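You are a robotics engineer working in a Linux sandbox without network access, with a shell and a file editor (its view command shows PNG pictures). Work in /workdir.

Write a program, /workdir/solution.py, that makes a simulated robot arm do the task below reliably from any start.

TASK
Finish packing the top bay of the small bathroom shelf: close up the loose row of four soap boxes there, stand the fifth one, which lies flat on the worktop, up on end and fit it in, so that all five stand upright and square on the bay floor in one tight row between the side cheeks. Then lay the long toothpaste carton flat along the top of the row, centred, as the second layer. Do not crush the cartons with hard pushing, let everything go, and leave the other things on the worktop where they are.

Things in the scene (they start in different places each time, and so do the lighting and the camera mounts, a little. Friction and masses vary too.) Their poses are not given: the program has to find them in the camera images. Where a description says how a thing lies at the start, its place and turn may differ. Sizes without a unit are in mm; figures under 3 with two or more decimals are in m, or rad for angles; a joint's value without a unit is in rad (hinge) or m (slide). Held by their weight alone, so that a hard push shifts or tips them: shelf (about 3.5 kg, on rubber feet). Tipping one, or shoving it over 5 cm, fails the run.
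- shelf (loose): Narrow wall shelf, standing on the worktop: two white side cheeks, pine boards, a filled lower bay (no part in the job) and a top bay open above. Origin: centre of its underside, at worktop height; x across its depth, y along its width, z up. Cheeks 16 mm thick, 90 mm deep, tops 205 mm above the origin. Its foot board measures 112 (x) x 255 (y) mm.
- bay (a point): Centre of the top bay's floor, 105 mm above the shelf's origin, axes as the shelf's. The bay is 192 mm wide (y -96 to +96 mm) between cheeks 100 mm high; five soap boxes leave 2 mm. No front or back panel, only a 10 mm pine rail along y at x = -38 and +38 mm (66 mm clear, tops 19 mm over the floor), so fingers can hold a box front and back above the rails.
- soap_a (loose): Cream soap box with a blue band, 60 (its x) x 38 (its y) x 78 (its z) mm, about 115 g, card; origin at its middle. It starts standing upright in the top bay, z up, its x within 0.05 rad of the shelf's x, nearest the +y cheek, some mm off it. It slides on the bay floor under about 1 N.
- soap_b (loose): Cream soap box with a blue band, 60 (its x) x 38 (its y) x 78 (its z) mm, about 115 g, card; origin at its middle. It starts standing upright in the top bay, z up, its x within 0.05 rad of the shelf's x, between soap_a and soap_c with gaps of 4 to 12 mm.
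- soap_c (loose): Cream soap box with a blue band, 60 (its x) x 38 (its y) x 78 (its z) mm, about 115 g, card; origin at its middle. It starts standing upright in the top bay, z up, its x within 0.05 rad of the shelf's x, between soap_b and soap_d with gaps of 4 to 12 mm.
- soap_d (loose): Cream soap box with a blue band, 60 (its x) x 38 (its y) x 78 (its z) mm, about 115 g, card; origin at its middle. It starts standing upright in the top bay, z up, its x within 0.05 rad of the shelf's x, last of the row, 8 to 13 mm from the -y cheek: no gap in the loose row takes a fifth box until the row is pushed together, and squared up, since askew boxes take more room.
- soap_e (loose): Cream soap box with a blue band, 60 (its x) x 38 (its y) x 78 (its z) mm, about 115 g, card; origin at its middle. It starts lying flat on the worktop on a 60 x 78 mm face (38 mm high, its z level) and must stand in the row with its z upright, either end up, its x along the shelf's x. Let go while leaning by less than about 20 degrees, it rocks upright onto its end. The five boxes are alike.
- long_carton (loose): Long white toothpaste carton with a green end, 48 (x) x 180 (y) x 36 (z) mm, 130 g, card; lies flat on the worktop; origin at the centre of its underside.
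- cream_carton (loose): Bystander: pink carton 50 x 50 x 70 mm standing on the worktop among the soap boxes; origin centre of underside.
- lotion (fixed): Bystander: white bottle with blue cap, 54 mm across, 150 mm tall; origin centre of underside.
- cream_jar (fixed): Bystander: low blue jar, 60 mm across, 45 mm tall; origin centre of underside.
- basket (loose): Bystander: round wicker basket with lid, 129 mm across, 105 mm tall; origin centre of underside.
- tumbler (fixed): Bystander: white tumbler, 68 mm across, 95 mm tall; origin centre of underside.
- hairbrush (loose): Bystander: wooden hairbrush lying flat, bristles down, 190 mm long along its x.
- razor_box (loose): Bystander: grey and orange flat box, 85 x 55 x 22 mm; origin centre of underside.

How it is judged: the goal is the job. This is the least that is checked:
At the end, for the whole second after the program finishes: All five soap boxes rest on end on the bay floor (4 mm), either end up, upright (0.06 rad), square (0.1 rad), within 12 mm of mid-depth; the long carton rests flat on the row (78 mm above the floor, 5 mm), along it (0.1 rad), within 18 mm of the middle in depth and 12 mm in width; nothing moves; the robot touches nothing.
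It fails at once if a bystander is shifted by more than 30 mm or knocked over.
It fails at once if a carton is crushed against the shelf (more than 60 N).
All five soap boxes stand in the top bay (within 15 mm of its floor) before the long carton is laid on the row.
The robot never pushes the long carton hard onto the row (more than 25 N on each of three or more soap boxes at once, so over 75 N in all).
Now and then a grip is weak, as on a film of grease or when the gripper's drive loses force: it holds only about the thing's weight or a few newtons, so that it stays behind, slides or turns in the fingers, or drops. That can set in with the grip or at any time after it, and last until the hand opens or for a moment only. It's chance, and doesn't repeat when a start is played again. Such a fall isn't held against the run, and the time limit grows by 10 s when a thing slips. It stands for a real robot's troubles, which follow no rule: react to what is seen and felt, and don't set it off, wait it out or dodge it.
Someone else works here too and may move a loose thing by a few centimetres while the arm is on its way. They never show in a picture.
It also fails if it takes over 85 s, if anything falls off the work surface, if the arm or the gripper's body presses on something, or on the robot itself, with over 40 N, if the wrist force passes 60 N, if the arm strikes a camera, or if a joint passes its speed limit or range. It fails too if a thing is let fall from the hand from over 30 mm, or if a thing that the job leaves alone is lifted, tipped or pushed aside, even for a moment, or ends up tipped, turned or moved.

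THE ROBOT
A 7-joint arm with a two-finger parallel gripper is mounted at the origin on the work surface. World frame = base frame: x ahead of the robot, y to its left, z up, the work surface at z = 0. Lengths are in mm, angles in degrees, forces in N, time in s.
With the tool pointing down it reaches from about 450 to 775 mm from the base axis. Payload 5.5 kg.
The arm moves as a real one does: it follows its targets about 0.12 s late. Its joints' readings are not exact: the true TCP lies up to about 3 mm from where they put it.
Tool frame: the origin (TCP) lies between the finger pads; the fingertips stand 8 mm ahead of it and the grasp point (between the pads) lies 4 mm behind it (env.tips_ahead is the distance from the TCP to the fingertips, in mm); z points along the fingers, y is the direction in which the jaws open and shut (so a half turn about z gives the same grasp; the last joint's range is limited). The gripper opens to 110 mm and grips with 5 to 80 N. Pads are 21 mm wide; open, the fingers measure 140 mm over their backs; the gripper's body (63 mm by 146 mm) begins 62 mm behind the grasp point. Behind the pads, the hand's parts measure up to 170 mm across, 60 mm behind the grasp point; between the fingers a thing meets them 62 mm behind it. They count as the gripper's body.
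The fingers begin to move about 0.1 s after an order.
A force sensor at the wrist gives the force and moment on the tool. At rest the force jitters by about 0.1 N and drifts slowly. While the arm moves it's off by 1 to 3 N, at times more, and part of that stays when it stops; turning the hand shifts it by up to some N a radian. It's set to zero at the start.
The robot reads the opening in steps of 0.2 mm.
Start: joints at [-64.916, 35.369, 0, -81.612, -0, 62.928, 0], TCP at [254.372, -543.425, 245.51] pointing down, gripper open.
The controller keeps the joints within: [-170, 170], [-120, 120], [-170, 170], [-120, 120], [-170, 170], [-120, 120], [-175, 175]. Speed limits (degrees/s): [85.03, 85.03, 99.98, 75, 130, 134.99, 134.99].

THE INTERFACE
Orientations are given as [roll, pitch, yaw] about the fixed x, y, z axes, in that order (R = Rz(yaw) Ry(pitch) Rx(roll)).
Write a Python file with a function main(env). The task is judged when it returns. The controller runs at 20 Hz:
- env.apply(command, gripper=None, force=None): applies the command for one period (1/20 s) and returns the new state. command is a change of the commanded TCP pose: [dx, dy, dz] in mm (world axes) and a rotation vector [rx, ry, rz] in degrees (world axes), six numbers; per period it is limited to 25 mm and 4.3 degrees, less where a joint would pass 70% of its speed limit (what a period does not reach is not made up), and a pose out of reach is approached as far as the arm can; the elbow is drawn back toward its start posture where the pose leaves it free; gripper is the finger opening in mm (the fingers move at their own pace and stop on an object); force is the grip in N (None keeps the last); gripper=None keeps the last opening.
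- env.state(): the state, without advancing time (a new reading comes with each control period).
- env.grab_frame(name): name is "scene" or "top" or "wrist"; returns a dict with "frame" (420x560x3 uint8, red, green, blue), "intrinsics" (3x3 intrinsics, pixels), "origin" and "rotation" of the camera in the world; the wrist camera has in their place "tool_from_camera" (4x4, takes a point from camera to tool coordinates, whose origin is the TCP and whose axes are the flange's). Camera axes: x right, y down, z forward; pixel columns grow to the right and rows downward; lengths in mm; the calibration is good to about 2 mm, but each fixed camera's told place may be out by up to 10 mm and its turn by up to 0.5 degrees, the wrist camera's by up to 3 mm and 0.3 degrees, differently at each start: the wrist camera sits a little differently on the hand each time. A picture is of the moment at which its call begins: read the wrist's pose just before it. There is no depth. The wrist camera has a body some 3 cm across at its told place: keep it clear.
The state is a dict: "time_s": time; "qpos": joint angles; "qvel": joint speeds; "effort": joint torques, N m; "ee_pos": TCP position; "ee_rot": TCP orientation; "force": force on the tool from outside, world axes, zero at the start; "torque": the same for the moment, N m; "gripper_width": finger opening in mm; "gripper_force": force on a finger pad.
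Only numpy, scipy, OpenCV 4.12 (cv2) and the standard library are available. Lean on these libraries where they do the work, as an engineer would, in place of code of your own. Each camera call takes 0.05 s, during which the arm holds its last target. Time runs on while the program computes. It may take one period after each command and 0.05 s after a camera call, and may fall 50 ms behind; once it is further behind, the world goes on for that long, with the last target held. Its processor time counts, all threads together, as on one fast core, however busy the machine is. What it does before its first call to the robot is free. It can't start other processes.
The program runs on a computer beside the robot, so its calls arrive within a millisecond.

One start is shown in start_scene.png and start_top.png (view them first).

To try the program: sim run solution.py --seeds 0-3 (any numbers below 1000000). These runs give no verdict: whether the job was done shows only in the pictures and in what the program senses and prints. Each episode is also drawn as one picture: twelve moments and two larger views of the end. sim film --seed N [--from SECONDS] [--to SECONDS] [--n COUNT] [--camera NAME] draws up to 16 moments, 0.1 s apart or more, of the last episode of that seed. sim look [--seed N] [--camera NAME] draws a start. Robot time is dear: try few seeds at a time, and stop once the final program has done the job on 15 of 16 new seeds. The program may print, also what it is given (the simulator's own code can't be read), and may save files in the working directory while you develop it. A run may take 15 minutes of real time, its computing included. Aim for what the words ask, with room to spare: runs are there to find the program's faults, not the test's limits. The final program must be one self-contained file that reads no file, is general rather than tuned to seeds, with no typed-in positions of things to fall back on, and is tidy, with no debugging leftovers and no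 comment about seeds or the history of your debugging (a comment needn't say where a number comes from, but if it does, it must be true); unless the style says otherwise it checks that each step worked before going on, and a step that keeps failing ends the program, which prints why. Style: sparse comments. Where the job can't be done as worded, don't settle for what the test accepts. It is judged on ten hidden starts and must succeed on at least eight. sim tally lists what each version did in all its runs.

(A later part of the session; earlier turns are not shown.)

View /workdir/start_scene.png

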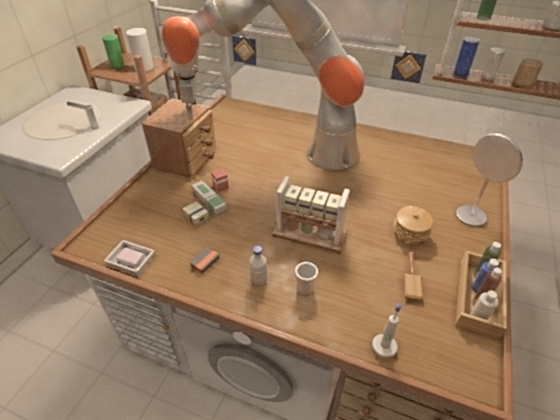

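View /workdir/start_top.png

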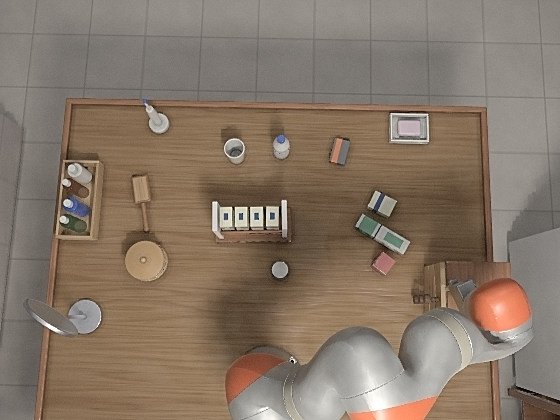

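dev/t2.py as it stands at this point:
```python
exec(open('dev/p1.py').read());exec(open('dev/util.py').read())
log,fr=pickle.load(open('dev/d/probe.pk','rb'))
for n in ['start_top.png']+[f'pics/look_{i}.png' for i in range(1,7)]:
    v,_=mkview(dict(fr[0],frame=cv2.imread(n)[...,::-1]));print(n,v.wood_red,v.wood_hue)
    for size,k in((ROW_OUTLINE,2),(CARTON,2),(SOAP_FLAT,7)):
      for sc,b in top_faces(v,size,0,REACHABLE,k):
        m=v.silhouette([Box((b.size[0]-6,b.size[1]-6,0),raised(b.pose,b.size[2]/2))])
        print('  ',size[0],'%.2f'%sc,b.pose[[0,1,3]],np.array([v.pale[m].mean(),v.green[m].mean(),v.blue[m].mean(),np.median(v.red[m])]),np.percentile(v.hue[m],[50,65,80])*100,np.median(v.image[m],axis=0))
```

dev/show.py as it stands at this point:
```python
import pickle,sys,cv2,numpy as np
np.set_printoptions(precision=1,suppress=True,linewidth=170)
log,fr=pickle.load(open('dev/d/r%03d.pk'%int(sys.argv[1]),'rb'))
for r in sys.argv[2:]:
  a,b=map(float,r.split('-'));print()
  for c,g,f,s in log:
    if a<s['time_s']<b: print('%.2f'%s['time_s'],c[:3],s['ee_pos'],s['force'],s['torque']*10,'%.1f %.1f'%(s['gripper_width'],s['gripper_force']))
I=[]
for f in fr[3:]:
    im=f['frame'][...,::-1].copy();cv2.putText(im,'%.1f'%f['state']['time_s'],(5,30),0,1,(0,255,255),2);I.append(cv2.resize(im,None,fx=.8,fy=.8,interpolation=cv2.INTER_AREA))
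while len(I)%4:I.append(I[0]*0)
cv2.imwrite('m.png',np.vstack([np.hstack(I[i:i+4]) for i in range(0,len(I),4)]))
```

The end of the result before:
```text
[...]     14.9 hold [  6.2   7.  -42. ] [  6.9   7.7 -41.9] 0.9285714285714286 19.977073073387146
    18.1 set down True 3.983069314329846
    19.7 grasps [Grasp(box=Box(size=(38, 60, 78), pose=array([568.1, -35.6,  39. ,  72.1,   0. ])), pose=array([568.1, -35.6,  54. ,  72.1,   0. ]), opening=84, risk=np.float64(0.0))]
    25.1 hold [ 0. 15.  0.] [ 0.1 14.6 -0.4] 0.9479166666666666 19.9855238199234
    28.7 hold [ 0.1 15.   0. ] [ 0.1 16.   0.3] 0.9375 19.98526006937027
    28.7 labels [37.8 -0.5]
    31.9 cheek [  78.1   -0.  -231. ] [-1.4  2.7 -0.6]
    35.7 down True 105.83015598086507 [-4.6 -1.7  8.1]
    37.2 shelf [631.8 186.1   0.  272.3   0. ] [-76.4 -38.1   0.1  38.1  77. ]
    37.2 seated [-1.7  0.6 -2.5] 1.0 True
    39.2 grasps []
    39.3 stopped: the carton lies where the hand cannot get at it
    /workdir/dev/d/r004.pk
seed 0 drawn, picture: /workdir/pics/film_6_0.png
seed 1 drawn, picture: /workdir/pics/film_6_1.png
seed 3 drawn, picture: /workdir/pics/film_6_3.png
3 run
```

```bash
cd /workdir; python3 dev/show.py 5; cp m.png m2.png; python3 dev/show.py 4; cat > dev/t5.py <<'E'
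exec(open('solution.py').read());exec(open('dev/util.py').read())
out=[]
for r,t,size,h in((5,28.6,SOAP_END,[.6,15,0]),(5,26.8,SOAP_END,[.6,15,0]),(5,43.1,CARTON,[0,-1,0])):
    log,fr=pickle.load(open('dev/d/r%03d.pk'%r,'rb'))
    v,tool=mkview(fr[2],block=False);err=camera_error(v,tool,fr[2]['state']['gripper_width']);print(err)
    f=min(fr,key=lambda f:abs(f['state']['time_s']-t));v,tool=mkview(f,err)
    H,m=fit_held(v,tool,size,np.array(h,float));print(H,m)
    out.append(draw(v,[Box(size,moved(tool,x=H[0],z=H[1],tilt=H[2]))],3)[:,500:1160])
cv2.imwrite('m3.png',np.hstack(out))
for r in(3,4):
    log,fr=pickle.load(open('dev/d/r%03d.pk'%r,'rb'));v,tool=mkview(fr[-1]);print(locate(v,SOAP+(CARTON,),tool,150))
E
python3 dev/t5.py
```

View /workdir/m2.png

View /workdir/m3.png

```text
[2.26 0.22 0.05]
[ 0.84 19.28 -0.13] 0.9310344827586207
[2.26 0.22 0.05]
[ 0.63 15.84  0.07] 0.9583333333333334
[2.26 0.22 0.05]
[-0.17 -1.91 -0.62] 0.7916666666666666
Box(size=(78, 60, 38), pose=array([ 397.83, -205.32,   19.  ,   80.02,    0.  ]))
Box(size=(180, 48, 36), pose=array([ 336.99, -292.35,   18.  ,   98.98,    0.  ]))
```

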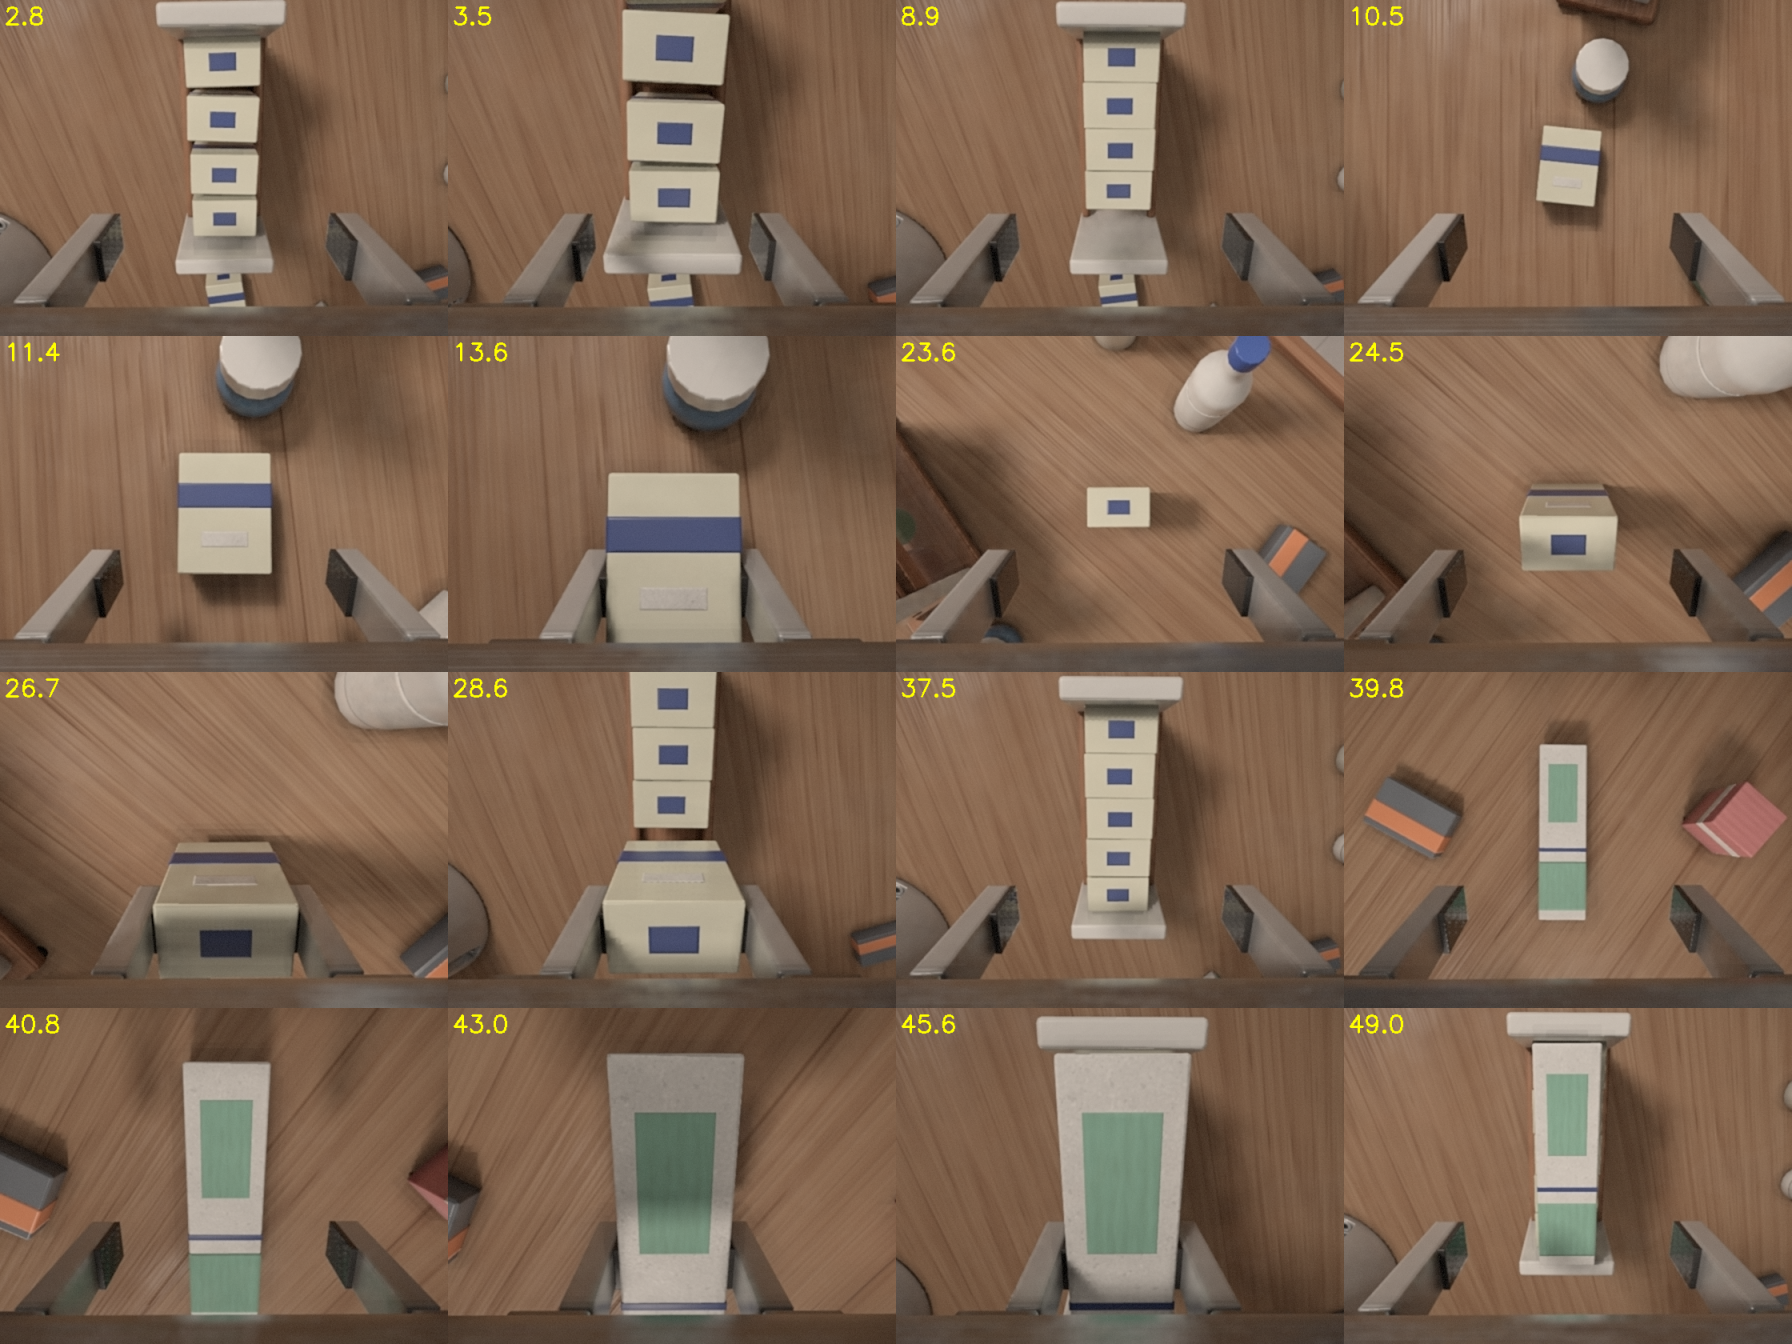

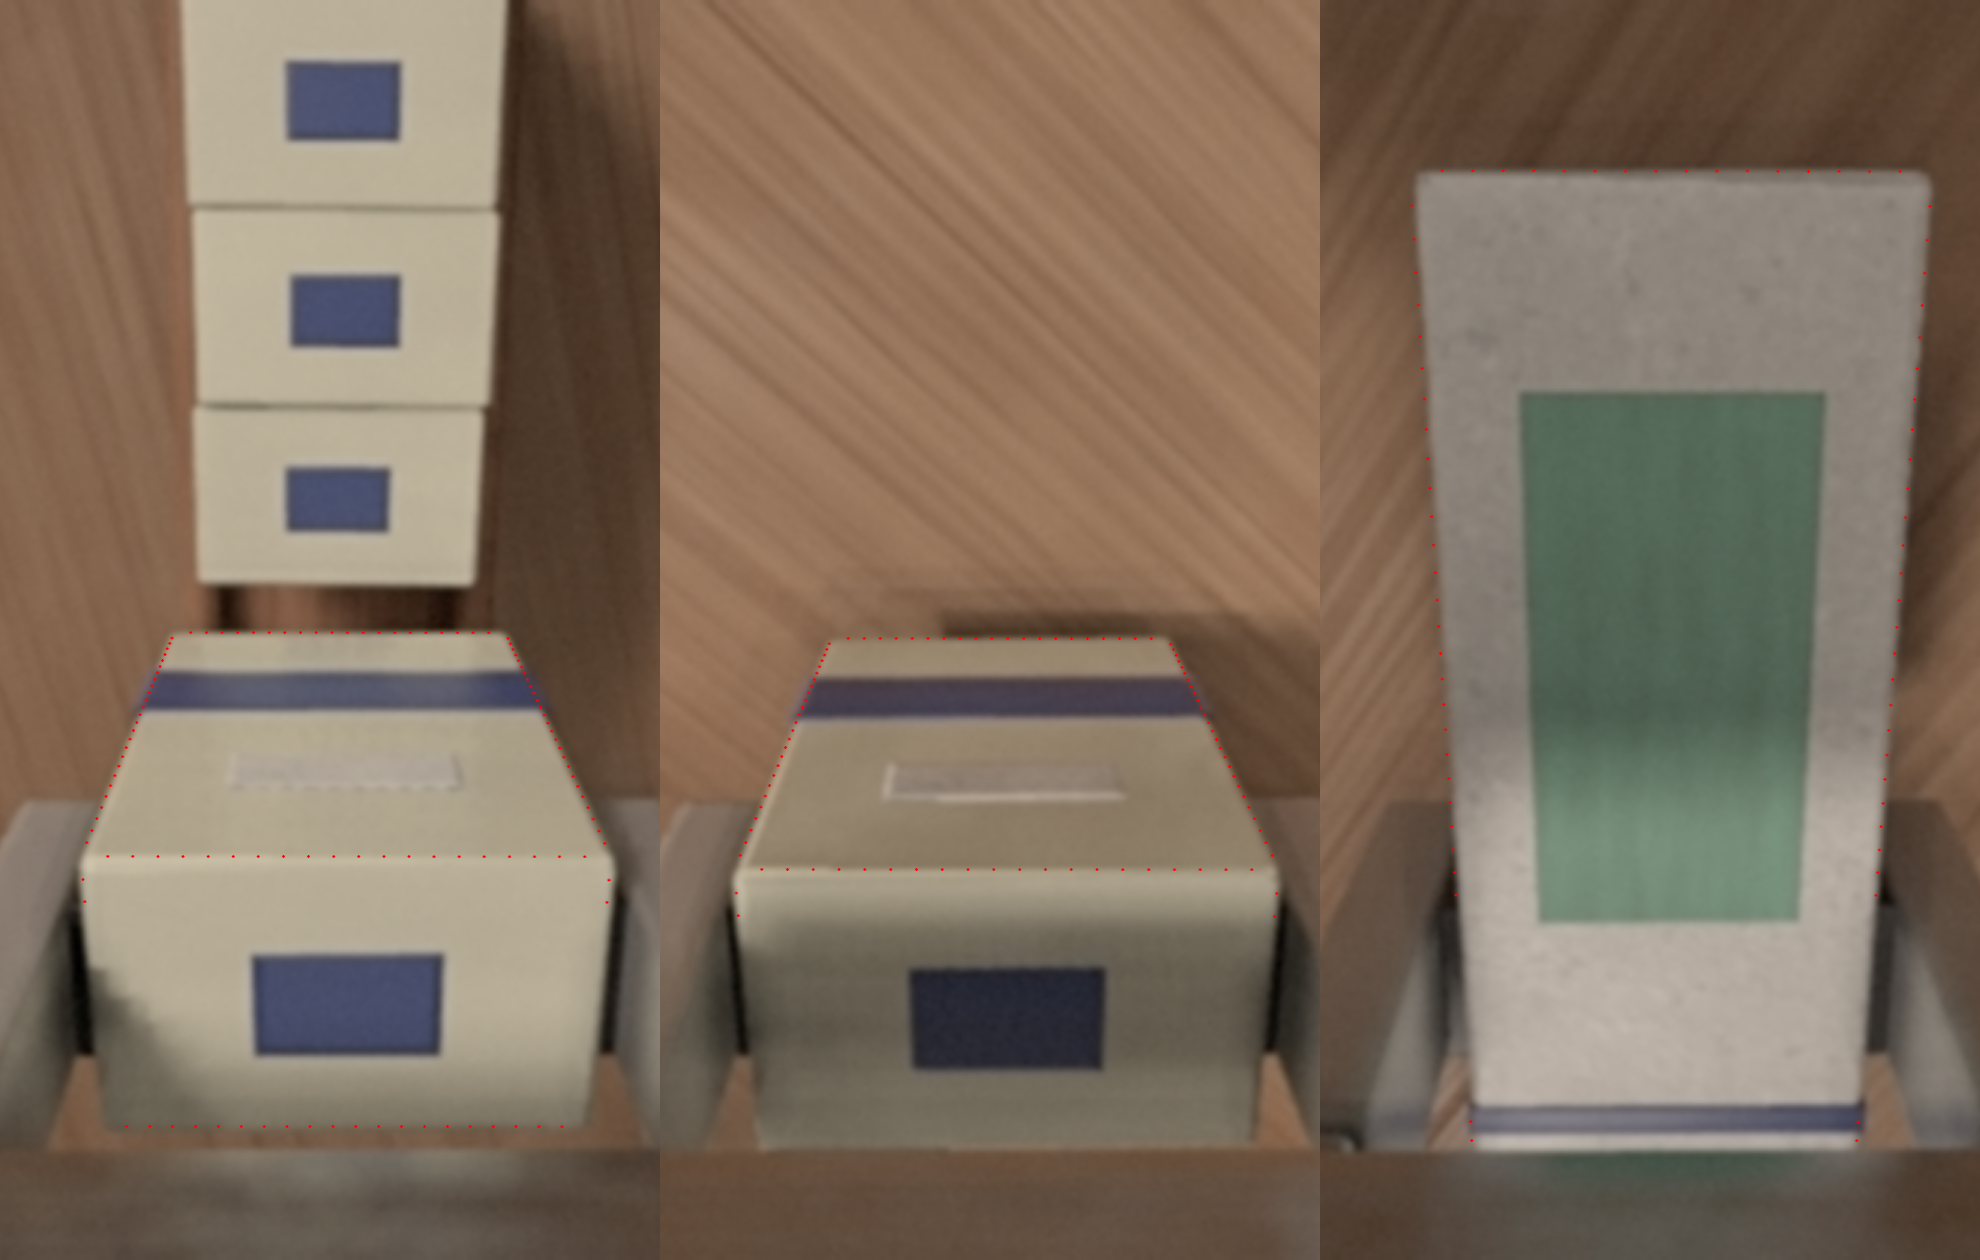

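```bash
cd /workdir; cat > dev/t6.py <<'E'
exec(open('solution.py').read());exec(open('dev/util.py').read())
out=[]
for r,sizes,sh in((3,SOAP,[547.7,290.5,0,282.4,0]),(4,[CARTON],[631.8,186.1,0,272.3,0])):
    log,fr=pickle.load(open('dev/d/r%03d.pk'%r,'rb'))
    class E:
        def state(s):return fr[0]['state']
        def grab_frame(s,n):return [f for f in fr if f['name']==n][0]
    j=Job(E());j.shelf=np.array(sh);v,tool=mkview(fr[-1],j.arm.camera_error);b=locate(v,sizes,tool,150);j.note_neighbours(v,b);j.arm.pose=tool
    print(b,v.wood_red,v.wood_hue,facings(b),j.plan_grasps(b),[joints(grasp_pose(f,0,0)) for f in facings(b)])
    o=np.uint8(v.image[...,::-1]);o2=o.copy();o2[v.not_wood()]=(255,0,0)
    c=lambda h:cv2.resize(cv2.applyColorMap(np.uint8(h),cv2.COLORMAP_TURBO).transpose(1,0,2)[::-1,::-1],(560,420))
    out.append(np.hstack([o,o2,c(j.heights(0))]))
cv2.imwrite('m.png',np.vstack(out))
log,fr=pickle.load(open('dev/d/r005.pk','rb'));print([round(s['gripper_force'],1) for c,g,f,s in log if 26.5<s['time_s']<29])
E
python3 dev/t6.py
```

View /workdir/m.png

```text
Box(size=(78, 60, 38), pose=array([ 401.19, -204.36,   19.  ,   79.98,    0.  ])) 0.22721052 -0.007987976 [Box(size=(78, 60, 38), pose=array([ 401.19, -204.36,   19.  ,   79.98,    0.  ])), Box(size=(78, 60, 38), pose=array([ 401.19, -204.36,   19.  ,  259.98,    0.  ]))] [] [array([ -26.99,   44.05,   -0.  , -112.65,    0.  ,   23.3 ,   73.02]), array([ -26.99,   44.05,   -0.  , -112.65,    0.  ,   23.3 , -106.98])]
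Box(size=(180, 48, 36), pose=array([ 337.87, -291.61,   18.  ,   98.98,    0.  ])) 0.24121594 -0.033415556 [Box(size=(180, 48, 36), pose=array([ 337.87, -291.61,   18.  ,   98.98,    0.  ])), Box(size=(180, 48, 36), pose=array([ 337.87, -291.61,   18.  ,  278.98,    0.  ]))] [] [array([ -40.8 ,   44.09,   -0.  , -113.25,    0.  ,   22.65,   40.22]), array([ -40.8 ,   44.09,   -0.  , -113.25,    0.  ,   22.65, -139.78])]
[20.0, 20.0, 20.0, 20.0, 20.0, 20.0, 20.0, 20.0, 20.0, 20.0, 20.0, 8.4, 20.0, 20.0, 20.0, 20.0, 20.0, 20.0, 20.0, 20.0, 20.0, 20.0, 20.0, 20.0, 20.0, 20.0, 20.0, 20.0, 20.0, 20.0, 20.0, 20.0, 20.0, 20.0, 20.0, 20.0, 20.0, 20.0, 20.0, 20.0, 20.0, 20.0]
```

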